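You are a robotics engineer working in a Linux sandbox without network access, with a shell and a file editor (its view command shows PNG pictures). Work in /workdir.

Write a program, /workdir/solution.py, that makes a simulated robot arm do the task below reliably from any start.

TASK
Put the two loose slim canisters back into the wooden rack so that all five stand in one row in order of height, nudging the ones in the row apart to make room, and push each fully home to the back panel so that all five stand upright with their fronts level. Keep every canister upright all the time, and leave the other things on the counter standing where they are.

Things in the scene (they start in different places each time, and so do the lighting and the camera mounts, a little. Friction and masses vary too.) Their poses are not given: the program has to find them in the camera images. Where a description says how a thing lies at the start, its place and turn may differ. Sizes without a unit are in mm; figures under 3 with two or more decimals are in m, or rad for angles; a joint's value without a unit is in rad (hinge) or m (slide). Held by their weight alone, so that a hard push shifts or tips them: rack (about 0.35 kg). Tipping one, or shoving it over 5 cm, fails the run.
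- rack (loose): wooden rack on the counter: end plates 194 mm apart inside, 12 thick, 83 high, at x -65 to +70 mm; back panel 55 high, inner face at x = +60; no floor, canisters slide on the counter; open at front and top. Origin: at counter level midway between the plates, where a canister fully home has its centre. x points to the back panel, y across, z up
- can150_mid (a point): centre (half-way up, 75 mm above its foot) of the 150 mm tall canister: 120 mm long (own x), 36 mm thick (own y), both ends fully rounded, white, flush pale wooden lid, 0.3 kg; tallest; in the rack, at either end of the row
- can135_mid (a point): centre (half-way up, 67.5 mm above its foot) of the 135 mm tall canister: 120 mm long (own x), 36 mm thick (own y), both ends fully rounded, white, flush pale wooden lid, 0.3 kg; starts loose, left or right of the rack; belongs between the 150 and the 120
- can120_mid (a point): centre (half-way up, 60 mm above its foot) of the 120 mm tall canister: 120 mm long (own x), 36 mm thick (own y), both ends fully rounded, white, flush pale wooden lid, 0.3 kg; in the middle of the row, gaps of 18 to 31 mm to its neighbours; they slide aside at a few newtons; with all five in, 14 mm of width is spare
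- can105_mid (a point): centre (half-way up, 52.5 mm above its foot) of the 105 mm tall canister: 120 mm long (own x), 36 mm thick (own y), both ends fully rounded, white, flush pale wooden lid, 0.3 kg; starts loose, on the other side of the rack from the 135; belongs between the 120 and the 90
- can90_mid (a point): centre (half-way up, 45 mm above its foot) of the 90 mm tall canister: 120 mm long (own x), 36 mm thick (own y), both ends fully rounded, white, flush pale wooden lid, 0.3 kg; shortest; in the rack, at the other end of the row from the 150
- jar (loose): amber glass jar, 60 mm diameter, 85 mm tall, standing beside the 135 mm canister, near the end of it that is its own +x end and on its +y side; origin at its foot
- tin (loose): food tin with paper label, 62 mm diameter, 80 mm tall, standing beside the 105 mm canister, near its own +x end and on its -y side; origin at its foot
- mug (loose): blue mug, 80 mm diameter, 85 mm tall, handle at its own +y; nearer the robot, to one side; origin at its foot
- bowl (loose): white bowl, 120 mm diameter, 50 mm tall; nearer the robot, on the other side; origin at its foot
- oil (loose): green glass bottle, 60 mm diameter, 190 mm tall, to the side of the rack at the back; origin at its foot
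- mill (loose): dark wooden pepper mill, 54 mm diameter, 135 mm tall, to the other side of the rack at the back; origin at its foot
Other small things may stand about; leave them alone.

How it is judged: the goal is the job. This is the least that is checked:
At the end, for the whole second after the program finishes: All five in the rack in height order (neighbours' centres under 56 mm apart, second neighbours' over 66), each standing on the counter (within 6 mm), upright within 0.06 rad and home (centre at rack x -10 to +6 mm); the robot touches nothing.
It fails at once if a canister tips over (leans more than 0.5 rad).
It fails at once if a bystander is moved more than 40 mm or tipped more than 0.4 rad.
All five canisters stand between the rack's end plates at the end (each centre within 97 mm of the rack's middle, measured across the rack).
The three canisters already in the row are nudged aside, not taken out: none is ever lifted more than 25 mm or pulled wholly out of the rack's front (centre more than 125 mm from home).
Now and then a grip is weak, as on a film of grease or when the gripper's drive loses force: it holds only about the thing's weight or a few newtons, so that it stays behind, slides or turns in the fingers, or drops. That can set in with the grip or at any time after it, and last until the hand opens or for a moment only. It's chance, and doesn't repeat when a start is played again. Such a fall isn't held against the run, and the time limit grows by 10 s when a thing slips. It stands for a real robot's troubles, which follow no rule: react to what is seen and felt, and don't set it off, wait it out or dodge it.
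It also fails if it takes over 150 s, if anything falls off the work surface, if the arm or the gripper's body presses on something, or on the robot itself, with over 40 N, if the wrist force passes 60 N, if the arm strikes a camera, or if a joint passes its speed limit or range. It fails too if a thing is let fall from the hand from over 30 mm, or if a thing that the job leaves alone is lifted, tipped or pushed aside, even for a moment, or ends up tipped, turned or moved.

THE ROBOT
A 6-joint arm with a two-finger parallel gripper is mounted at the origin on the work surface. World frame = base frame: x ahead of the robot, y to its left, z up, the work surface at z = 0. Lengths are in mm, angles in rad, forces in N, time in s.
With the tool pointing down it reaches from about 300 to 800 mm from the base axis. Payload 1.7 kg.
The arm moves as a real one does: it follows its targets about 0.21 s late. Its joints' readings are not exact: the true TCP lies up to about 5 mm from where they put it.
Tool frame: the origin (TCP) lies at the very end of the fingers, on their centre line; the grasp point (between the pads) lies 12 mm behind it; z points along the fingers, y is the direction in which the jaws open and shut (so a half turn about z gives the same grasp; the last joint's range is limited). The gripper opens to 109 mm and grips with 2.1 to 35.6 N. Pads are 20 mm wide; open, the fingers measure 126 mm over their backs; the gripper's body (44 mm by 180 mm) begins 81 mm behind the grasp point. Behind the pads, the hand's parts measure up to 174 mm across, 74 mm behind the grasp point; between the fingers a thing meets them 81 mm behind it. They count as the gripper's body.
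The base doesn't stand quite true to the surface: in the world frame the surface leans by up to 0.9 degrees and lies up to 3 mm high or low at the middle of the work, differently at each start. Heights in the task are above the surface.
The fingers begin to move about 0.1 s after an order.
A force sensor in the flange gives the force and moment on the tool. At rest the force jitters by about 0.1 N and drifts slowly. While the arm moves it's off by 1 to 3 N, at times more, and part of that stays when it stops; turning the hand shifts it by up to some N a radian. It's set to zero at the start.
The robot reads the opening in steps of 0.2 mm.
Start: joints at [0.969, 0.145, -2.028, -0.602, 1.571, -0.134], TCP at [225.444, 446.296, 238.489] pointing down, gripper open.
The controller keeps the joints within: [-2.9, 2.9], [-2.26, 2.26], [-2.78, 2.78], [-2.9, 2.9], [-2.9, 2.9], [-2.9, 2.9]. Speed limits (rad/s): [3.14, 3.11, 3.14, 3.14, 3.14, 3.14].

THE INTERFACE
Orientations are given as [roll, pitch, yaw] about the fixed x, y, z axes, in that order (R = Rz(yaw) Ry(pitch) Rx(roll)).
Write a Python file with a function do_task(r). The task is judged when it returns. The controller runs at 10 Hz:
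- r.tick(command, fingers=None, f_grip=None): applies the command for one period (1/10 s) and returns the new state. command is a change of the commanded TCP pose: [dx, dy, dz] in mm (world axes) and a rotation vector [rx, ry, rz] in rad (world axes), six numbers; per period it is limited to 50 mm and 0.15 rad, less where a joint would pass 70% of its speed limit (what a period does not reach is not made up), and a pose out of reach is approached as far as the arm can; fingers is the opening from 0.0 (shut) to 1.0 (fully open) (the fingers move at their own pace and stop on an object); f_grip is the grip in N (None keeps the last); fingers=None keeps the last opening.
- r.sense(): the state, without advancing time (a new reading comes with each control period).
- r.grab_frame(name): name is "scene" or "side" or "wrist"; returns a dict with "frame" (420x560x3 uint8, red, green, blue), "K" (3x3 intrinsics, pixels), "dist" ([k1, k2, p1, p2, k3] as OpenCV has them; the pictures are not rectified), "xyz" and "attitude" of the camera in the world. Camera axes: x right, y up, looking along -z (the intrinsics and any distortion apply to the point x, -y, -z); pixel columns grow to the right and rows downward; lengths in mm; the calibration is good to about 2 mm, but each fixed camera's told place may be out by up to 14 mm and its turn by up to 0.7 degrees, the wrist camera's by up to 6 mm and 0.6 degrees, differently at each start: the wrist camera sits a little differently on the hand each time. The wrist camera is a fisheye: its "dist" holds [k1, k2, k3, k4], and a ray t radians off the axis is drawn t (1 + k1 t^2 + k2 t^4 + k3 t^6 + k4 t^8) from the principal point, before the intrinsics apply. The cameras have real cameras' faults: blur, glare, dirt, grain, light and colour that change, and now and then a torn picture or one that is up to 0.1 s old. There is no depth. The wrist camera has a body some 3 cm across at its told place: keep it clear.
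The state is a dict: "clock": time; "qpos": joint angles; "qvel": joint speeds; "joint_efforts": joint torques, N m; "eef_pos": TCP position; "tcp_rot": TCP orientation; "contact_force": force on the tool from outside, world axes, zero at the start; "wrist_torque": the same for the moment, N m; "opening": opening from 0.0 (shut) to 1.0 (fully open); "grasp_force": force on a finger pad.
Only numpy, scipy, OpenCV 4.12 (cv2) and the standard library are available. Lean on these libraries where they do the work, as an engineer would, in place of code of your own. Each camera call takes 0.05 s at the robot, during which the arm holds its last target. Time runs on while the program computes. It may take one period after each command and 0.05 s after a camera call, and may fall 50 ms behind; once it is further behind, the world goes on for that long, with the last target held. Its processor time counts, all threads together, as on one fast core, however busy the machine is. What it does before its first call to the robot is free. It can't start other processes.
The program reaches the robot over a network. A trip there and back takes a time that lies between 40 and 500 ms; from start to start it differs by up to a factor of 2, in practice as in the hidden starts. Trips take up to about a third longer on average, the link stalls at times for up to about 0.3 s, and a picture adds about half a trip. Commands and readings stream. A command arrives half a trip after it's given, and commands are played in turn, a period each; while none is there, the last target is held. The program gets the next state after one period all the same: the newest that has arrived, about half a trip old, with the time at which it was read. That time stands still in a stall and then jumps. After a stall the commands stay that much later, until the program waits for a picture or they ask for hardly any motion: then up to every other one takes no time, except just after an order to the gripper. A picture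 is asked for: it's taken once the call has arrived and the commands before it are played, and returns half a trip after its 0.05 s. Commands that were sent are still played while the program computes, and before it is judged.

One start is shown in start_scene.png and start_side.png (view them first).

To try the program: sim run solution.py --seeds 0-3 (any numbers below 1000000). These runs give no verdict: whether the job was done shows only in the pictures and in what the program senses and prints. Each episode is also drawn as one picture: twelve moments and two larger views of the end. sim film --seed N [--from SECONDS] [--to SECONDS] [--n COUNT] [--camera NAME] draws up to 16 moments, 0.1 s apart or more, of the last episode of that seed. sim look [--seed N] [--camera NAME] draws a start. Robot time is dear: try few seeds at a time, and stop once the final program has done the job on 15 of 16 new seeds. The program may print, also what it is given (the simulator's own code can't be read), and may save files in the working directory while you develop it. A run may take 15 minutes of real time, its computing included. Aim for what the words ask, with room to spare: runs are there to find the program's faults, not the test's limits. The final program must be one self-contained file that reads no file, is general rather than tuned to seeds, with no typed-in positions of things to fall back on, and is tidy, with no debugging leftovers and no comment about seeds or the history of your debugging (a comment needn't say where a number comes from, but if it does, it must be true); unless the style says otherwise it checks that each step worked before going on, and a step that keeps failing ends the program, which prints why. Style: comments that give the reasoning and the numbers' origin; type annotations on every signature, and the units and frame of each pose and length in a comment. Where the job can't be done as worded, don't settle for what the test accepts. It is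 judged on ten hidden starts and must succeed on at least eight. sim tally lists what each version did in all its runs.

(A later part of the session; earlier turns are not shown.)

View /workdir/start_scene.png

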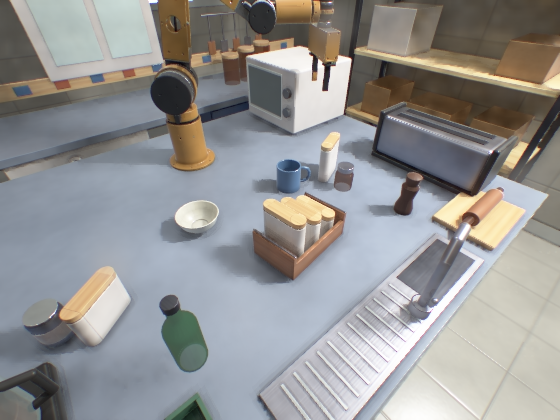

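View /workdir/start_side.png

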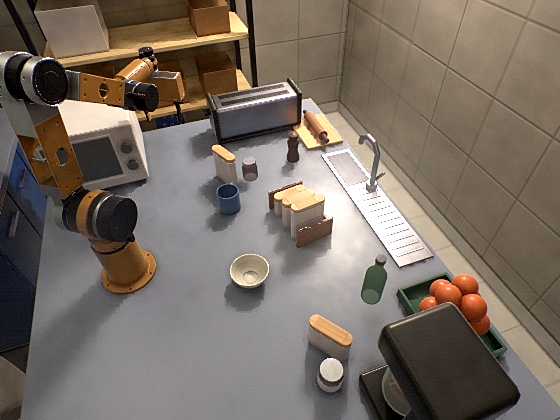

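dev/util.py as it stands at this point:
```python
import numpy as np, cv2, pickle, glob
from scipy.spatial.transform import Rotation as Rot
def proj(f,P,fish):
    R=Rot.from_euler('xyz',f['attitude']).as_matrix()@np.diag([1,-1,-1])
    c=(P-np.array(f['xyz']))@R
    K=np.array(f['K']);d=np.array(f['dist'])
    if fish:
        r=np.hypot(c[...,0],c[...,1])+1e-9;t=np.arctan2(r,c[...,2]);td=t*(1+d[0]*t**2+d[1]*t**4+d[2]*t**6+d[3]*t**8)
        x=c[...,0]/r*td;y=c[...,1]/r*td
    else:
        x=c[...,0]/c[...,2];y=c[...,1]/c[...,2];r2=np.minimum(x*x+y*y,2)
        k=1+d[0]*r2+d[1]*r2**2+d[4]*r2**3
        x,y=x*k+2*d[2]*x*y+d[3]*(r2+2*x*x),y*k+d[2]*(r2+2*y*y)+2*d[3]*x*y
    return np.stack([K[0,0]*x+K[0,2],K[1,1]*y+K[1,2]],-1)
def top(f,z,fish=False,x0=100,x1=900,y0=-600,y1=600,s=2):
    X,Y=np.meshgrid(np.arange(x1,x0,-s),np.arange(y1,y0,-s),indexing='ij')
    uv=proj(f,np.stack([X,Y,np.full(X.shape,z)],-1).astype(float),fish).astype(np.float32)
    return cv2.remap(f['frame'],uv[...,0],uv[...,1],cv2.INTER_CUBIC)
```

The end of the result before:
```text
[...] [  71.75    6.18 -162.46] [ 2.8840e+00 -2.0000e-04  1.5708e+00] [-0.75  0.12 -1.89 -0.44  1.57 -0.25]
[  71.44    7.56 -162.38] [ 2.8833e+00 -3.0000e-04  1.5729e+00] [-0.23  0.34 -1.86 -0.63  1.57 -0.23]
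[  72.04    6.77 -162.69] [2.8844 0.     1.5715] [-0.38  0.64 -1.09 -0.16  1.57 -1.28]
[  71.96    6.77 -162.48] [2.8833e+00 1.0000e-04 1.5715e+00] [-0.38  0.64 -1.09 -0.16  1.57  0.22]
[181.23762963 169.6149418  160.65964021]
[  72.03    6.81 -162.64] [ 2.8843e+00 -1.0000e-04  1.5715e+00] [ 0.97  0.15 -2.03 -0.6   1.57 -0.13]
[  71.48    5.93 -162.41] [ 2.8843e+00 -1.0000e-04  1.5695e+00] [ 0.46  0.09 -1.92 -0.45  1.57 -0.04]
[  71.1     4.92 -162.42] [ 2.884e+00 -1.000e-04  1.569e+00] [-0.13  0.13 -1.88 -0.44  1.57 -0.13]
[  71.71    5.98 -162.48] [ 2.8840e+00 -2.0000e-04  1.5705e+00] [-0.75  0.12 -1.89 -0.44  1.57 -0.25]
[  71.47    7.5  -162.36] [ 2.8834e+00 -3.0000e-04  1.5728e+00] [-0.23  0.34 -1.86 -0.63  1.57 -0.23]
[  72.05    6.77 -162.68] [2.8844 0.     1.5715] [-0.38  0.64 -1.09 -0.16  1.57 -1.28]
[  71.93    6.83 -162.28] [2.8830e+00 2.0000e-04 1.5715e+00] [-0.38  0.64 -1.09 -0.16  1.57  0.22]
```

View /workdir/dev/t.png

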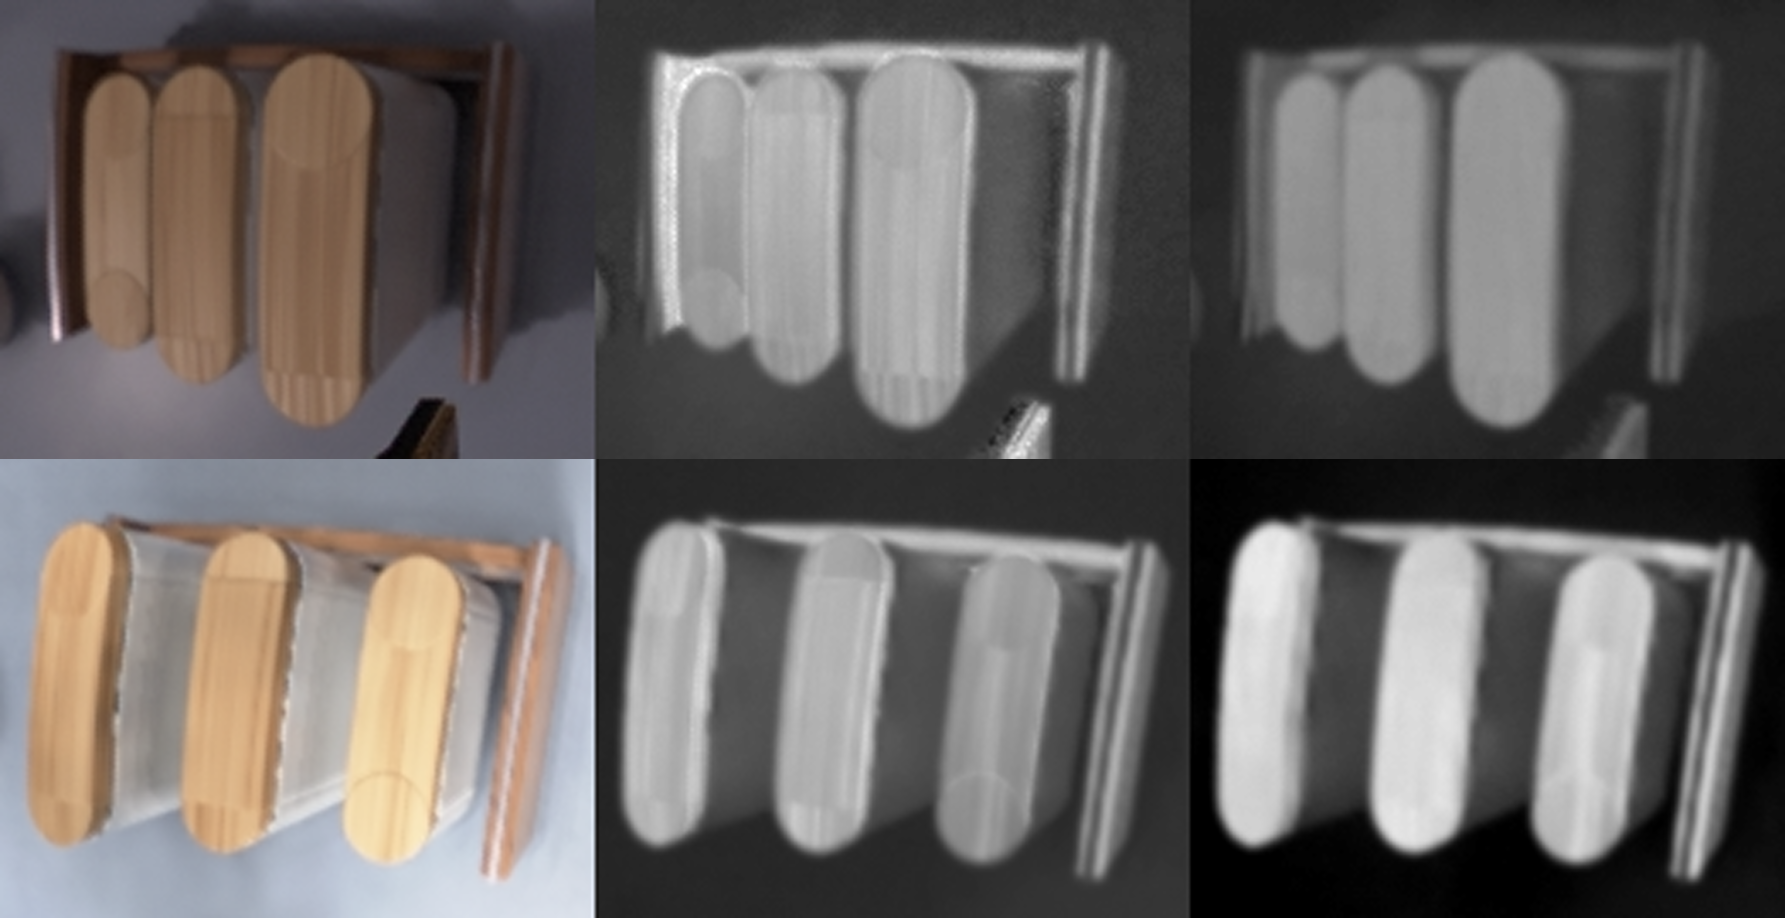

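```bash
mkdir -p /workdir/dev/d2; cd /workdir; cat > dev/probe2.py <<'E'
import pickle, time, numpy as np, os
from scipy.spatial.transform import Rotation as Rot
def do_task(r):
    s=r.sense(); P=s['eef_pos'].copy(); R=Rot.from_euler('xyz',s['tcp_rot'])
    views=[]
    def move(p,yaw,fingers=None,w=4):
        nonlocal P,R
        R1=Rot.from_euler('xyz',[np.pi,0,yaw]); rv=(R1*R.inv()).as_rotvec(); d=np.array(p)-P
        n=int(max(np.linalg.norm(d)/38,np.linalg.norm(rv)/0.14)*1.57+2)
        u=np.diff(0.5-0.5*np.cos(np.linspace(0,np.pi,n+1)))
        for k in u:
            P=P+d*k; r.tick(np.r_[d*k,rv*k],fingers=fingers)
        R=R1
        for i in range(w): r.tick(np.zeros(6))
    def shot(n='wrist'):
        f=r.grab_frame(n); s=r.sense(); views.append((f,s))
    for p in ([430,320,270],[530,110,270],[400,-110,270],[490,-320,270]):
        move(p,0.0);shot()
    move([540,0,210],0.0,0.5,5);shot()
    pickle.dump(views,open("/workdir/dev/d2/%d.pkl"%time.time_ns(),"wb"))
E
for s in 11 12 16 21 31 26 30 33; do sim run dev/probe2.py --seeds $s | head -2; mv $(ls dev/d2/1799*.pkl) dev/d2/s$s.pkl; done; cd dev; python3 - <<'E'
from util import *
rows=[]
for p in sorted(glob.glob('d2/*')):
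    v=pickle.load(open(p,'rb'))
    rows.append(np.hstack([f['frame'][:320] for f,s in v[:4]]))
    print([ (Rot.from_euler('xyz',s['tcp_rot']).inv().apply(fr['xyz']-s['eef_pos'])-[72.02,6.79,-162.64]).round(1).tolist() for fr,s in v])
cv2.imwrite('t.png',cv2.resize(np.vstack(rows)[...,::-1],None,fx=.75,fy=.75,interpolation=cv2.INTER_AREA))
E
```

View /workdir/dev/t.png

```text
seed 11: ran (12.66 s)
  peaks (forces smoothed over 0.04 s; joint_speed as a share of its limit): {'wrist_N': 0.76, 'joint_speed': 0.23}
seed 12: ran (12.7 s)
  peaks (forces smoothed over 0.04 s; joint_speed as a share of its limit): {'wrist_N': 0.77, 'joint_speed': 0.23}
seed 16: ran (14.17 s)
  peaks (forces smoothed over 0.04 s; joint_speed as a share of its limit): {'wrist_N': 0.74, 'joint_speed': 0.23}
seed 21: ran (14.37 s)
  peaks (forces smoothed over 0.04 s; joint_speed as a share of its limit): {'wrist_N': 0.82, 'joint_speed': 0.23}
seed 31: ran (12.65 s)
  peaks (forces smoothed over 0.04 s; joint_speed as a share of its limit): {'wrist_N': 0.73, 'joint_speed': 0.23}
seed 26: ran (12.82 s)
  peaks (forces smoothed over 0.04 s; joint_speed as a share of its limit): {'wrist_N': 0.73, 'joint_speed': 0.23}
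seed 30: ran (12.52 s)
  peaks (forces smoothed over 0.04 s; joint_speed as a share of its limit): {'wrist_N': 0.81, 'joint_speed': 0.23}
seed 33: ran (13.8 s)
  peaks (forces smoothed over 0.04 s; joint_speed as a share of its limit): {'wrist_N': 0.82, 'joint_speed': 0.23}
[[-0.6, -0.3, -0.2], [-0.2, -0.4, -0.1], [0.3, -0.3, -0.0], [-0.3, -0.5, -0.3], [-0.1, 0.5, -0.3]]
[[-0.5, -0.3, -0.2], [-0.4, -0.5, -0.0], [0.4, -0.4, -0.1], [-0.4, -0.3, -0.3], [-0.1, 0.4, -0.3]]
[[-1.0, -0.6, -0.4], [-0.5, -0.7, -0.1], [0.4, -0.4, -0.1], [-0.9, -1.0, 0.7], [-0.1, 0.5, -0.4]]
[[-0.7, -0.4, -0.2], [-0.5, -0.7, -0.1], [0.4, -0.4, -0.2], [-0.4, -0.6, -0.4], [-0.1, 0.6, -0.4]]
[[-0.5, -0.3, -0.1], [-0.3, -0.3, 0.0], [0.4, -0.4, -0.1], [-0.4, -0.5, -0.2], [-0.1, 0.4, -0.3]]
[[-0.5, -0.3, -0.2], [-0.4, -0.6, -0.0], [0.4, -0.3, -0.1], [-0.3, -0.4, -0.4], [-0.1, 0.4, -0.3]]
[[-0.6, -0.3, -0.3], [-0.3, -0.5, -0.0], [0.4, -0.3, -0.1], [-0.4, -0.5, -0.3], [-0.1, 0.5, -0.4]]
[[-0.6, -0.3, -0.3], [-0.5, -0.7, -0.0], [0.5, -0.5, -0.1], [-0.4, -0.6, -0.2], [-0.1, 0.6, -0.4]]
```

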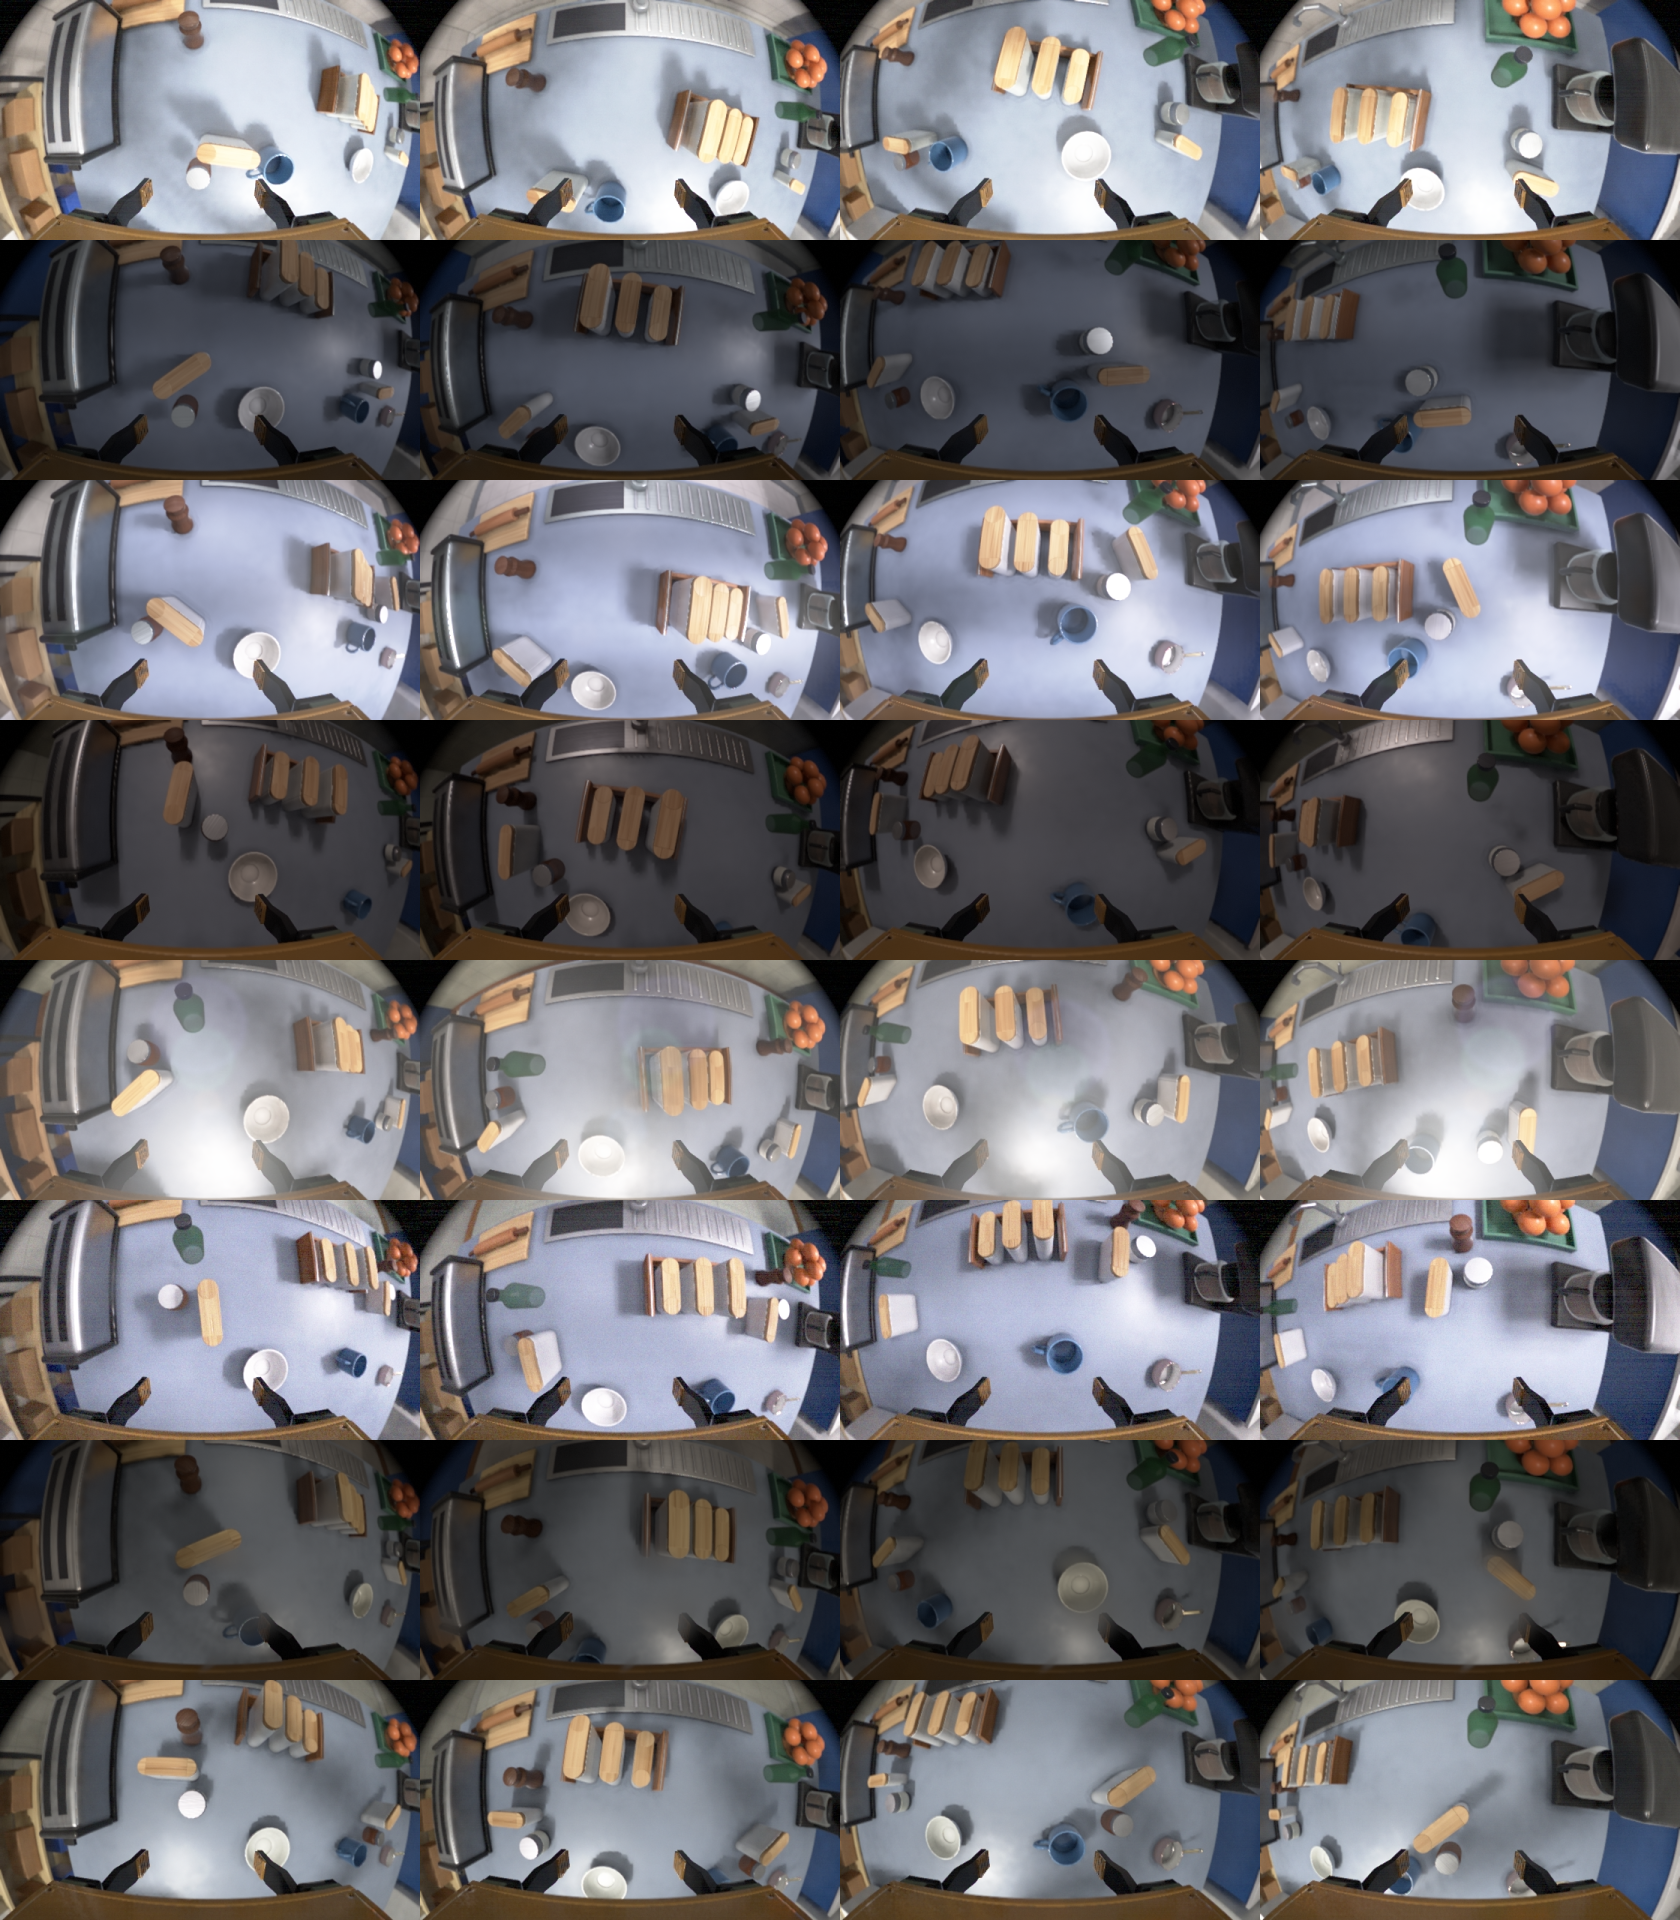

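```bash
cd /workdir/dev; cat > p1_head.py <<'E'
"""Put two loose canisters back into the rack, in order of height, and push the row home.

Plan
 1. Survey the counter with the wrist camera. The known outlines of the lids, the rack and the
    robot's own fingers give the things' poses, the camera's true mount and the counter's lean.
 2. Make room. A canister pushed sideways near its top would tip, so the tallest and the middle
    one are held by the top and slid; the middle one shoves the shortest along, face to face.
 3. Carry each loose canister just above the counter, around the bystanders, so that a slip only
    sets it down. Stand it in the mouth of its gap and push it home with the shut fingers.
 4. Look, and push again whatever is not level.

Frames and units (mm, rad, N, s throughout)
 world    the robot's base frame.
 counter  the world frame tilted and raised so that the counter is z = 0. All planning is here.
 rack     x towards the back panel, y across, origin where a middle canister is home.
 tool     origin at the fingertips (TCP), z along the fingers, x towards the wrist camera.
 A "spot" is [x, y, yaw] of a thing and a "pose" is [x, y, z, yaw] of the TCP with the fingers
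 pointing down at the counter, both in the counter frame unless a comment says otherwise.
"""
from __future__ import annotations

from dataclasses import dataclass, field
from typing import Any, Callable, Iterable, Sequence

import cv2
import numpy as np
from scipy.optimize import differential_evolution, least_squares
from scipy.spatial.transform import Rotation

Array = np.ndarray
cv2.setNumThreads(1)  # the time of all threads is charged, so more threads gain nothing

# Sizes from the task description, mm.
HEIGHTS = (150, 135, 120, 105, 90)  # the canisters go by their heights, in the row's order
IN_ROW, LOOSE = (150, 120, 90), (135, 105)
HALF_LENGTH, RADIUS = 60.0, 18.0  # of a canister
HALF_FLAT = HALF_LENGTH - RADIUS  # of its flat sides
RACK_HALF_WIDTH = 97.0  # inside
MAX_OPENING = 109.0
FINGER_HALF_WIDTH, FINGER_THICKNESS = 10.0, 8.5  # along tool x; along tool y, at the pad
HAND_ABOVE_TCP = 86.0  # the widest parts begin 74 behind the grasp point, itself 12 behind the TCP
# Sizes measured in wrist pictures, mm.
LID_THICKNESS = 10.0
FINGER_KNEE = 14.0  # 30 above its tip a finger bends out, until its back is this far from the pad


class StepFailed(Exception):
    """A step did not work; the message says why."""


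# ------------------------------------------------------------------------------------ geometry

def transform(rotvec: Sequence[float], shift: Sequence[float]) -> Array:
    """4x4 matrix of a rotation vector (rad) followed by a shift (mm)."""
    matrix = np.eye(4)
    matrix[:3, :3] = cv2.Rodrigues(np.array(rotvec, float))[0]
    matrix[:3, 3] = shift
    return matrix


def from_rpy(rpy: Sequence[float], shift: Sequence[float]) -> Array:
    """4x4 matrix of the interface's roll, pitch, yaw (rad) and position (mm)."""
    return transform(Rotation.from_euler("xyz", rpy).as_rotvec(), shift)


def apply(matrix: Array, points: Array) -> Array:
    """Points (..., 3) carried by a 4x4 matrix."""
    return points @ matrix[:3, :3].T + matrix[:3, 3]


def turn(vectors: Array, angle: float | Array) -> Array:
    """Plane vectors (..., 2) turned by an angle (rad)."""
    cos, sin, x, y = np.cos(angle), np.sin(angle), vectors[..., 0], vectors[..., 1]
    return np.stack([cos * x - sin * y, sin * x + cos * y], -1)


def spot_in(frame: Array, x: float, y: float = 0.0) -> Array:
    """The spot that lies at (x, y) mm in the axes of the spot `frame`, with the same yaw."""
    return np.append(frame[:2] + turn(np.array([x, y], float), frame[2]), frame[2])


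def nearest_yaw(yaw: float, reference: float) -> float:
    """Of the yaws a half turn apart, which a canister cannot tell apart, the nearest one (rad)."""
    return reference + (yaw - reference + np.pi / 2) % np.pi - np.pi / 2


def relative(spot: Array, frame: Array) -> Array:
    """A canister's spot in the axes of the spot `frame`."""
    return np.append(turn(spot[:2] - frame[:2], -frame[2]), nearest_yaw(spot[2] - frame[2], 0.0))


def box_distance(points: Array, half_x: float, half_y: float) -> Array:
    """Distance (mm) of plane points (..., 2) from a rectangle centred on their frame's origin."""
    return np.hypot(np.maximum(abs(points[..., 0]) - half_x, 0),
                    np.maximum(abs(points[..., 1]) - half_y, 0))


def straight_edge(start: Sequence[float], end: Sequence[float], count: int,
                  *tail: float) -> Array:
    """`count` rows of a point between start and end, each followed by the values `tail`."""
    return np.hstack([np.linspace(start, end, count), np.tile(tail, (count, 1))])


@dataclass
class Thing:
    """A canister or the rack. Its shape is given in its own frame, in mm."""
    outline: Array  # rows of x, y, outward normal x, y, and lowest and highest z of the wood there
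    solids: list[tuple[float, ...]]  # upright rounded boxes: x, y, half x, half y, radius, top
    spot: Array
    floor: float = 0.0  # counter z under it, as last measured from near by
    support: float = 0.0  # share of its visible outline that the last fit found in the pictures


def make_canister(height: float, spot: Array) -> Thing:
    """A canister, whose visible outline is that of its lid."""
    angles = np.linspace(-1.4, 1.4, 13)
    normals = np.stack([np.cos(angles), np.sin(angles)], 1)
    half = np.vstack([np.hstack([normals * RADIUS + [HALF_FLAT, 0], normals]),
                      straight_edge((HALF_FLAT, RADIUS), (-HALF_FLAT, RADIUS), 17, 0, 1)])
    outline = np.vstack([half, -half])
    outline = np.hstack([outline, np.tile([height - LID_THICKNESS, height], (len(outline), 1))])
    return Thing(outline, [(0, 0, HALF_FLAT, 0, RADIUS, height)], spot)


def make_rack(spot: Array) -> Thing:
    """The rack. The plates' tops are rounded, so their edges appear some 4 mm below the top."""
    edges = [straight_edge((70, -90), (70, 90), 30, 1, 0, 0, 55)]
    solids = [(65, 0, 5, RACK_HALF_WIDTH, 0, 55)]
    for side in (-1, 1):
        edges += [straight_edge((-60, side * 109), (65, side * 109), 22, 0, side, 0, 79),
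                  straight_edge((-60, side * 97), (45, side * 97), 18, 0, -side, 0, 79),
                  straight_edge((-65, side * 101), (-65, side * 105), 3, -1, 0, 0, 82)]
        solids.append((2.5, side * 103, 67.5, 6, 0, 83))
    return Thing(np.vstack(edges), solids, spot)

E
cat > p2_vision.py <<'E'

# -------------------------------------------------------------------------------------- vision

COUNTER_PIVOT = np.array([550.0, 0.0, 0.0])  # world, mm: mid-reach, about which the lean is taken
CELL = 3.0  # mm, of the search maps; they cover the arm's reach ahead of its base
GRID = np.stack(np.meshgrid(np.arange(220, 820, CELL), np.arange(-600, 600, CELL),
                            indexing="ij"), -1)  # counter x, y of every cell
IN_REACH = abs(np.linalg.norm(GRID, axis=-1) - 570) < 280


@dataclass
class Calibration:
    """What the robot is told only roughly, and finds out from its pictures."""
    mount: Array = field(default_factory=lambda: np.eye(4))  # true camera in the told camera frame
    counter: Array = field(default_factory=lambda: np.eye(4))  # counter frame in the world


class View:
    """One wrist picture, with the features that the searches use."""

    def __init__(self, frame: dict[str, Any], camera_in_tool: Array, opening: float) -> None:
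        """camera_in_tool: the told mount (4x4); opening: of the fingers, mm."""
        self.intrinsics = np.array(frame["K"], float)
        self.distortion = np.array(frame["dist"], float)[:4]
        self.camera = self.camera_in_world(frame)
        self.camera_in_tool = camera_in_tool
        self.opening = opening
        self.colour = cv2.GaussianBlur(frame["frame"].astype(np.float32), (0, 0), 0.8)
        self.grey = self.colour.mean(2)
        # Dividing by the light near by takes out exposure and vignetting.
        coarse = cv2.resize(self.grey, None, fx=0.1, fy=0.1, interpolation=cv2.INTER_AREA)
        self.light = cv2.resize(cv2.GaussianBlur(coarse, (0, 0), 3), self.grey.shape[::-1]) + 8
        # Red minus blue sets wood off from white, grey and blue alike, and glare adds none.
        self.wood = (self.colour[..., 0] - self.colour[..., 2]) / self.light
        self.darkness = -self.grey / self.light

    @staticmethod
    def camera_in_world(frame: dict[str, Any]) -> Array:
        """The told camera pose (4x4), with OpenCV's axes: y down, looking along z."""
        return from_rpy(frame["attitude"], frame["xyz"]) @ np.diag([1.0, -1.0, -1.0, 1.0])

    def eye(self, calibration: Calibration) -> Array:
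        """The true camera pose (4x4) in the counter frame."""
        return np.linalg.inv(calibration.counter) @ self.camera @ calibration.mount

    def project(self, eye: Array, points: Array) -> Array:
        """Pixels (..., 2) of points (..., 3) given in the same frame as the camera pose `eye`."""
        rays = apply(np.linalg.inv(eye), points).reshape(-1, 1, 3)
        flat = np.ascontiguousarray(rays[..., :2] / np.maximum(rays[..., 2:], 1.0))
        pixels = cv2.fisheye.distortPoints(flat, self.intrinsics, self.distortion)
        return pixels.reshape(*points.shape[:-1], 2)

    def open_sight(self, calibration: Calibration, margin: int) -> Array:
        """1 where the picture shows the scene, 0 within `margin` pixels of the hand or the rim."""
        eye = self.camera_in_tool @ calibration.mount
        mask = np.zeros(self.grey.shape, np.uint8)
        cv2.circle(mask, tuple(int(c) for c in self.intrinsics[:2, 2]), 275, 1, -1)
        # Tool frame: the body's front edge hides all behind it; the fingers are boxes in steps.
        edge = self.project(eye, np.linspace((22, -130, -86), (22, 130, -86), 15))
        shapes = [np.vstack([edge, edge[::-1] + [0, 400]])]
        for side in (-1, 1):
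            for back, z_range in ((FINGER_THICKNESS, (0, -30)), (FINGER_KNEE, (-30, -86))):
                corners = np.array([(x, side * (self.opening / 2 + y), z)
                                    for x in (-11, 11) for y in (0, back) for z in z_range])
                shapes.append(cv2.convexHull(self.project(eye, corners).astype(np.float32)))
        for shape in shapes:
            cv2.fillPoly(mask, [np.round(shape).astype(np.int32).reshape(-1, 2)], 0)
        mask = cv2.erode(mask, np.ones((2 * margin + 1,) * 2, np.uint8), borderValue=0)
        return mask.astype(np.float32)


def sample(image: Array, pixels: Array) -> Array:
    """An image's values at pixels (rows, columns, 2); 0 outside it."""
    return cv2.remap(image, pixels.astype(np.float32), None, cv2.INTER_LINEAR)


class Overhead:
    """Maps that lay several views over one another on a level plane. Whatever lies at that
    plane's height falls on the same cells in all of them; all else is smeared out."""

    def __init__(self, views: Sequence[View], calibration: Calibration) -> None:
        self.views = views
        self.eyes = [view.eye(calibration) for view in views]
        self.sights = [view.open_sight(calibration, 4) for view in views]

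    def mean(self, images: Sequence[Array], height: float,
             then: Callable[[Array], Array] = np.asarray) -> Array:
        """Mean map of one image per view on the plane at `height` (mm), each put through `then`."""
        points = np.dstack([GRID, np.full(GRID.shape[:2], float(height))])
        total, weights = 0.0, 0.02
        for view, eye, sight, image in zip(self.views, self.eyes, self.sights, images):
            pixels = view.project(eye, points)
            # Slanting views are coarser and more often blocked, so they count for less.
            steepness = (eye[2, 3] - height) / np.linalg.norm(points - eye[:3, 3], axis=-1)
            weight = (sample(sight, pixels) * steepness ** 2).astype(np.float32)[..., None]
            total = total + np.atleast_3d(then(sample(image, pixels))) * weight
            weights = weights + weight
        return np.squeeze(total / weights)

    def lid_scores(self, height: float) -> tuple[Array, Array]:
        """Per cell, how much woodier a lid at `height` (mm) is than its rim, and the lid's yaw."""
        wood = self.mean([np.clip(view.wood * 2, 0, 1) for view in self.views], height)
        offsets = np.stack(np.mgrid[-24:25, -24:25], -1) * CELL
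        yaws = np.arange(-np.pi / 2, np.pi / 2, np.pi / 36)
        scores = []
        for yaw in yaws:
            outside = box_distance(turn(offsets, -yaw), HALF_FLAT, 0) - RADIUS
            lid, rim = outside < -1, (outside > 1) & (outside < 9)
            scores.append(cv2.filter2D(wood, -1, (lid / lid.sum() - rim / rim.sum())))
        return np.max(scores, 0), yaws[np.argmax(scores, 0)]

    def rim_scores(self, radius: float, height: float) -> Array:
        """Per cell, the share of a circle (mm) about it along which the pictures have an edge."""
        def edge_direction(colour: Array) -> Array:
            # Doubled angles make an edge count the same whichever side of it is the brighter.
            dx, dy = (cv2.Sobel(colour, cv2.CV_32F, *order, scale=0.125)
                      for order in ((0, 1), (1, 0)))
            strength = (dx * dx + dy * dy).sum(2, keepdims=True) + 0.004
            return np.dstack([(dx * dx - dy * dy).sum(2), (2 * dx * dy).sum(2)]) / strength

        edges = self.mean([view.colour / view.light[..., None] for view in self.views], height,
                          edge_direction)
        x, y = np.mgrid[-24:25, -24:25] * CELL
        ring = np.exp(-((np.hypot(x, y) - radius) / 3) ** 2)
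        angle = 2 * np.arctan2(y, x)
        return sum(cv2.filter2D(edges[..., i], -1, ring * wave(angle) / ring.sum())
                   for i, wave in enumerate((np.cos, np.sin)))

    def column_scores(self, images: Sequence[Array], heights: Iterable[float]) -> Array:
        """Per cell, how fully an upright column there has a colour, at all of `heights` (mm)."""
        levels = [self.mean(images, height) for height in heights]
        return cv2.GaussianBlur(np.min(levels, 0), (0, 0), 12 / CELL)


def best_cell(scores: Array, allowed: Array) -> tuple[int, int]:
    """Index of the best allowed cell of a map."""
    return np.unravel_index(np.argmax(np.where(allowed, scores, -np.inf)), scores.shape)


def distance_map(centre: Array) -> Array:
    """Every cell's distance (mm) from a point of the counter."""
    return np.linalg.norm(GRID - centre[:2], axis=-1)


def find_canisters(overhead: Overhead) -> dict[int, Thing]:
    """All five canisters, to a few mm. The clearest lid is taken first and its place struck out."""
    maps = {height: overhead.lid_scores(height) for height in HEIGHTS}
    free, found = IN_REACH.copy(), {}
    while maps:
        cells = {height: best_cell(scores, free) for height, (scores, _) in maps.items()}
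        height = max(cells, key=lambda h: maps[h][0][cells[h]])
        spot = np.append(GRID[cells[height]], maps.pop(height)[1][cells[height]])
        found[height] = make_canister(height, spot)
        free &= box_distance(turn(GRID - spot[:2], -spot[2]), 2 * HALF_FLAT, 0) > 2 * RADIUS
    return found


def seen_outline(thing: Thing, others: Iterable[Thing], eye: Array) -> tuple[Array, Array]:
    """Points and outward normals (n, 3) in the thing's frame where its wood ends for this eye:
    at the foot of a side that faces the eye, else at the top. Hidden points are left out."""
    xy, normals = thing.outline[:, :2], thing.outline[:, 2:4]
    on_counter = thing.spot[:2] + turn(xy, thing.spot[2])
    facing = np.sum(turn(normals, thing.spot[2]) * (eye[:2, 3] - on_counter), 1) > 0
    z = np.where(facing, thing.outline[:, 4], thing.outline[:, 5])
    seen = np.ones(len(z), bool)
    for other in others:
        for x, y, half_x, half_y, radius, top in other.solids if other is not thing else []:
            share = np.linspace(0, 1, 12)[:, None] * (top - z) / (eye[2, 3] - z)
            ray = on_counter + share[..., None] * (eye[:2, 3] - on_counter)
            local = turn(ray - other.spot[:2], -other.spot[2]) - [x, y]
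            seen &= (z >= top) | (box_distance(local, half_x, half_y).min(0) > radius + 2)
    return np.column_stack([xy, z])[seen], np.column_stack([normals, 0 * z])[seen]


def finger_outline(opening: float) -> tuple[Array, Array]:
    """Points and outward normals (n, 3), tool frame, of the black fingertips' outer edges."""
    edges = []
    for side in (-1, 1):
        back = side * (opening / 2 + FINGER_THICKNESS)
        edges += [straight_edge((FINGER_HALF_WIDTH, back, -3), (FINGER_HALF_WIDTH, back, -25),
                                10, 0, side, 0),
                  straight_edge((FINGER_HALF_WIDTH, back - side * 2, 0),
                                (FINGER_HALF_WIDTH, back - side * 4, 0), 4, 1, 0, 0)]
    return np.vstack(edges)[:, :3], np.vstack(edges)[:, 3:]


@dataclass
class Edges:
    """Points of a model (own frame, mm) and where their edges were found in a picture (pixels)."""
    points: Array
    pixels: Array
    normals: Array  # outward, in the picture
    weights: Array  # from 0 for no edge to 1 for a clear one

    def misses(self, view: View, eye: Array) -> Array:
        """How far (pixels) the model lies outside each edge; eye is in the model's frame."""
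        return np.sum((view.project(eye, self.points) - self.pixels) * self.normals, 1)


def find_edges(view: View, image: Array, eye: Array, points: Array, normals: Array,
               reach: float, sight: Array | None = None) -> Edges | None:
    """Search `reach` pixels across an outline for the steepest outward fall of `image`.
    eye, points and normals are in the model's frame. None if nothing of it is in sight."""
    if not len(points):
        return None
    pixels = view.project(eye, points)
    outward = view.project(eye, points + normals) - pixels
    # The outline's normal in the picture is square to its tangent, not the normal's own image.
    along = view.project(eye, points + np.where(points[:, 2:] < 0, [0, 0, 1],
                                                np.cross(normals, [0, 0, 1]))) - pixels
    across = along[:, ::-1] * [1, -1] / np.linalg.norm(along, axis=1, keepdims=True)
    across *= np.sign(np.sum(across * outward, 1, keepdims=True))
    steps = np.arange(-reach - 1, reach + 1.1, 0.25)
    profile = sample(image, pixels[:, None] + steps[:, None] * across[:, None])
    fall = profile[:, :-8] - profile[:, 8:]  # over 2 pixels, about the width of a blurred edge
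    steps = steps[4:-4]
    best = np.argmax(fall * (1 - 0.3 * (steps / reach) ** 2), 1)
    # The centroid of the peak's top is steadier in grain than the peak itself.
    peak = fall[np.arange(len(best)), best]
    top = np.maximum(fall - 0.8 * peak[:, None], 0) * (abs(steps - steps[best, None]) <= 1.5) + 1e-9
    offset = top @ steps / top.sum(1)
    weights = np.clip(peak / 0.15 - 0.15, 0, 1) * (abs(steps[best]) < reach - 0.2)
    keep = np.ones(len(points), bool) if sight is None else sample(sight, pixels[None])[0] > 0.99
    found = pixels + offset[:, None] * across
    return Edges(points[keep], found[keep], across[keep], weights[keep]) if keep.any() else None


def placement(spot: Array, floor: float) -> Array:
    """A thing's frame (4x4) in the counter frame."""
    return transform((0, 0, spot[2]), (spot[0], spot[1], floor))


def fit(views: Sequence[View], things: Sequence[Thing], scene: Iterable[Thing],
        calibration: Calibration, reaches: Sequence[float], calibrate: bool = False) -> None:
    """Move `things` until their outlines lie on the edges in the views, with one round for each
    search reach (pixels). `scene` is all that may hide them. With `calibrate` the mount and the
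    counter's plane are fitted too; without, only the counter's height under these things."""
    # Unknowns, each scaled by how far it may be out (rad, mm), which also makes it a prior.
    # Mount and lean: the task's limits. Views: the arm's error changes a little between them.
    spreads = [[0.008] * 3 + [5.0] * 3, [0.01, 0.01], [5.0], [0.5],
               [0.002, 0.002, 0.002, 0.7, 0.7, 0.7] * len(views), [20.0, 20.0, 0.3] * len(things)]
    scale = np.concatenate([np.array(s) * (calibrate or i in (2, 3, 5))
                            for i, s in enumerate(spreads)])
    cuts = np.cumsum([len(s) for s in spreads])[:-1]
    first_spots = np.array([thing.spot for thing in things])
    first_floor, first_mount, first_counter = things[0].floor, calibration.mount, calibration.counter

    def adopt(unknowns: Array) -> tuple[list[Array], float]:
        """Put a guess into the models. Returns the eyes, and the edges' common bias (pixels)."""
        values = scale.copy()
        values[scale > 0] *= unknowns
        mount, lean, (floor,), (bias,), wobbles, shifts = np.split(values, cuts)
        if calibrate:
            calibration.mount = first_mount @ transform(mount[:3], mount[3:])
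            calibration.counter = (first_counter @ transform((*lean, 0), COUNTER_PIVOT + [0, 0, floor])
                                   @ transform((0, 0, 0), -COUNTER_PIVOT))
        for thing, spot in zip(things, first_spots + shifts.reshape(-1, 3)):
            thing.spot, thing.floor = spot, first_floor + (0.0 if calibrate else floor)
        return [view.eye(calibration) @ transform(wobble[:3], wobble[3:])
                for view, wobble in zip(views, wobbles.reshape(-1, 6))], bias

    def eye_on(thing: Thing | None, index: int, eyes: list[Array]) -> Array:
        """A view's camera in a thing's frame; None stands for the fingers."""
        if thing is None:
            return views[index].camera_in_tool @ calibration.mount
        return np.linalg.inv(placement(thing.spot, thing.floor)) @ eyes[index]

    def residuals(unknowns: Array) -> Array:
        eyes, bias = adopt(unknowns)
        return np.concatenate([unknowns] + [
            edges.weights * (edges.misses(views[i], eye_on(thing, i, eyes)) + bias * bool(thing))
            for i, thing, edges in matches])

    unknowns = np.zeros(np.count_nonzero(scale))
    for reach in reaches:
        eyes, _ = adopt(unknowns)
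        matches = []
        for i, view in enumerate(views):
            sight = view.open_sight(calibration, 4)
            matches += [(i, thing, find_edges(view, view.wood, eye_on(thing, i, eyes),
                                              *seen_outline(thing, scene, eyes[i]), reach, sight))
                        for thing in things]
            if calibrate:
                matches.append((i, None, find_edges(view, view.darkness, eye_on(None, i, eyes),
                                                    *finger_outline(view.opening), reach + 1)))
        matches = [match for match in matches if match[2] is not None]
        unknowns = least_squares(residuals, unknowns, loss="soft_l1", f_scale=0.7, max_nfev=4).x
    eyes, _ = adopt(unknowns)
    for thing in things:
        hits = [(edges.weights > 0.2) & (abs(edges.misses(views[i], eye_on(thing, i, eyes))) < 1.5)
                for i, owner, edges in matches if owner is thing]
        thing.support = np.concatenate(hits).mean() if hits else 0.0
E
cat > tv.py <<'E'
import sys,time,pickle,glob,numpy as np,cv2
exec(open('p1_head.py').read()+open('p2_vision.py').read())
CIT=from_rpy([2.8843,-0.0001,1.5715],[72.02,6.79,-162.64])@np.diag([1.,-1,-1,1])
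def load(p):
    v=pickle.load(open(p,'rb')); return [View(f,CIT,s['opening']*109) for f,s in v]
if __name__=='__main__':
  rows=[]
  for p in sorted(glob.glob('d2/*')):
    views=load(p); cal=Calibration(); t=time.process_time()
    oh=Overhead(views[:4],cal); cans=find_canisters(oh); t=time.process_time()-t
    print(p,round(t,2))
    ims=[]
    for h in HEIGHTS:
        s,_=oh.lid_scores(h); c=cans[h].spot
        print('  ',h,c.round(2),round(float(s[distance_map(c)<1].max()),2),round(float(s[IN_REACH&(distance_map(c)>50)].max()),2))
    for h in (150,120,105): ims.append(oh.mean([np.clip(v.wood*2,0,1) for v in views[:4]],h)[::-1,::-1]*255)
    rows.append(np.hstack(ims))
  cv2.imwrite('t.png',np.vstack(rows))
E
python3 tv.py
```

View /workdir/dev/t.png

```text
d2/s11.pkl 2.01
   150 [766. 300.  -0.] 0.34 0.36
   135 [ 5.77e+02 -5.10e+01 -1.70e-01] 0.43 0.41
   120 [424.   276.     1.48] 0.46 0.47
   105 [ 412.   -477.      1.22] 0.5 0.4
   90 [ 5.71e+02 -1.11e+02 -1.70e-01] 0.35 0.49
d2/s12.pkl 1.9
   150 [ 7.06e+02  1.59e+02 -1.70e-01] 0.62 0.67
   135 [460.   363.    -0.96] 0.77 0.51
   120 [ 6.97e+02  1.02e+02 -1.70e-01] 0.61 0.65
   105 [ 433.   -273.     -1.48] 0.72 0.51
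   90 [ 6.88e+02  3.90e+01 -1.70e-01] 0.55 0.59
d2/s16.pkl 1.73
   150 [ 5.77e+02 -2.10e+01 -9.00e-02] 0.5 0.46
   135 [451.   375.     0.87] 0.61 0.34
   120 [571. -75.  -0.] 0.37 0.51
   105 [ 5.71e+02 -3.15e+02  4.40e-01] 0.55 0.34
   90 [ 5.68e+02 -1.38e+02 -9.00e-02] 0.34 0.37
d2/s21.pkl 1.85
   150 [ 6.19e+02  3.60e+01 -1.70e-01] 0.55 0.56
   135 [ 5.74e+02  3.66e+02 -1.70e-01] 0.68 0.62
   120 [ 457.   -474.     -1.13] 0.57 0.56
   105 [ 6.28e+02  9.90e+01 -1.70e-01] 0.4 0.48
   90 [ 6.37e+02  1.59e+02 -1.70e-01] 0.5 0.45
d2/s26.pkl 1.97
   150 [5.89e+02 2.70e+01 9.00e-02] 0.54 0.61
   135 [469.   450.    -0.96] 0.64 0.46
   120 [ 5.95e+02 -3.30e+01  9.00e-02] 0.52 0.56
   105 [ 430. -450.   -0.] 0.51 0.45
   90 [ 6.01e+02 -9.30e+01  9.00e-02] 0.54 0.43
d2/s30.pkl 1.76
   150 [ 664. -105.   -0.] 0.5 0.33
   135 [778. 318.  -0.] 0.33 0.57
   120 [5.02e+02 3.12e+02 9.00e-02] 0.58 0.52
   105 [ 6.13e+02 -2.67e+02 -9.00e-02] 0.64 0.42
   90 [658.  15.  -0.] 0.43 0.51
d2/s31.pkl 2.25
   150 [655.  18.  -0.] 0.61 0.7
   135 [511.   312.    -1.13] 0.76 0.44
   120 [655. -39.  -0.] 0.51 0.68
   105 [ 511.   -414.      0.96] 0.63 0.59
   90 [ 655. -102.   -0.] 0.53 0.54
d2/s33.pkl 1.72
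   150 [ 6.85e+02  1.92e+02 -9.00e-02] 0.6 0.65
   135 [ 493.   -273.     -0.96] 0.79 0.51
   120 [ 6.79e+02  1.32e+02 -9.00e-02] 0.62 0.66
   105 [556.   393.     1.48] 0.79 0.53
   90 [ 6.73e+02  7.20e+01 -9.00e-02] 0.55 0.76
[ WARN:0@33.940] global loadsave.cpp:1063 imwrite_ Unsupported depth image for selected encoder is fallbacked to CV_8U.
```

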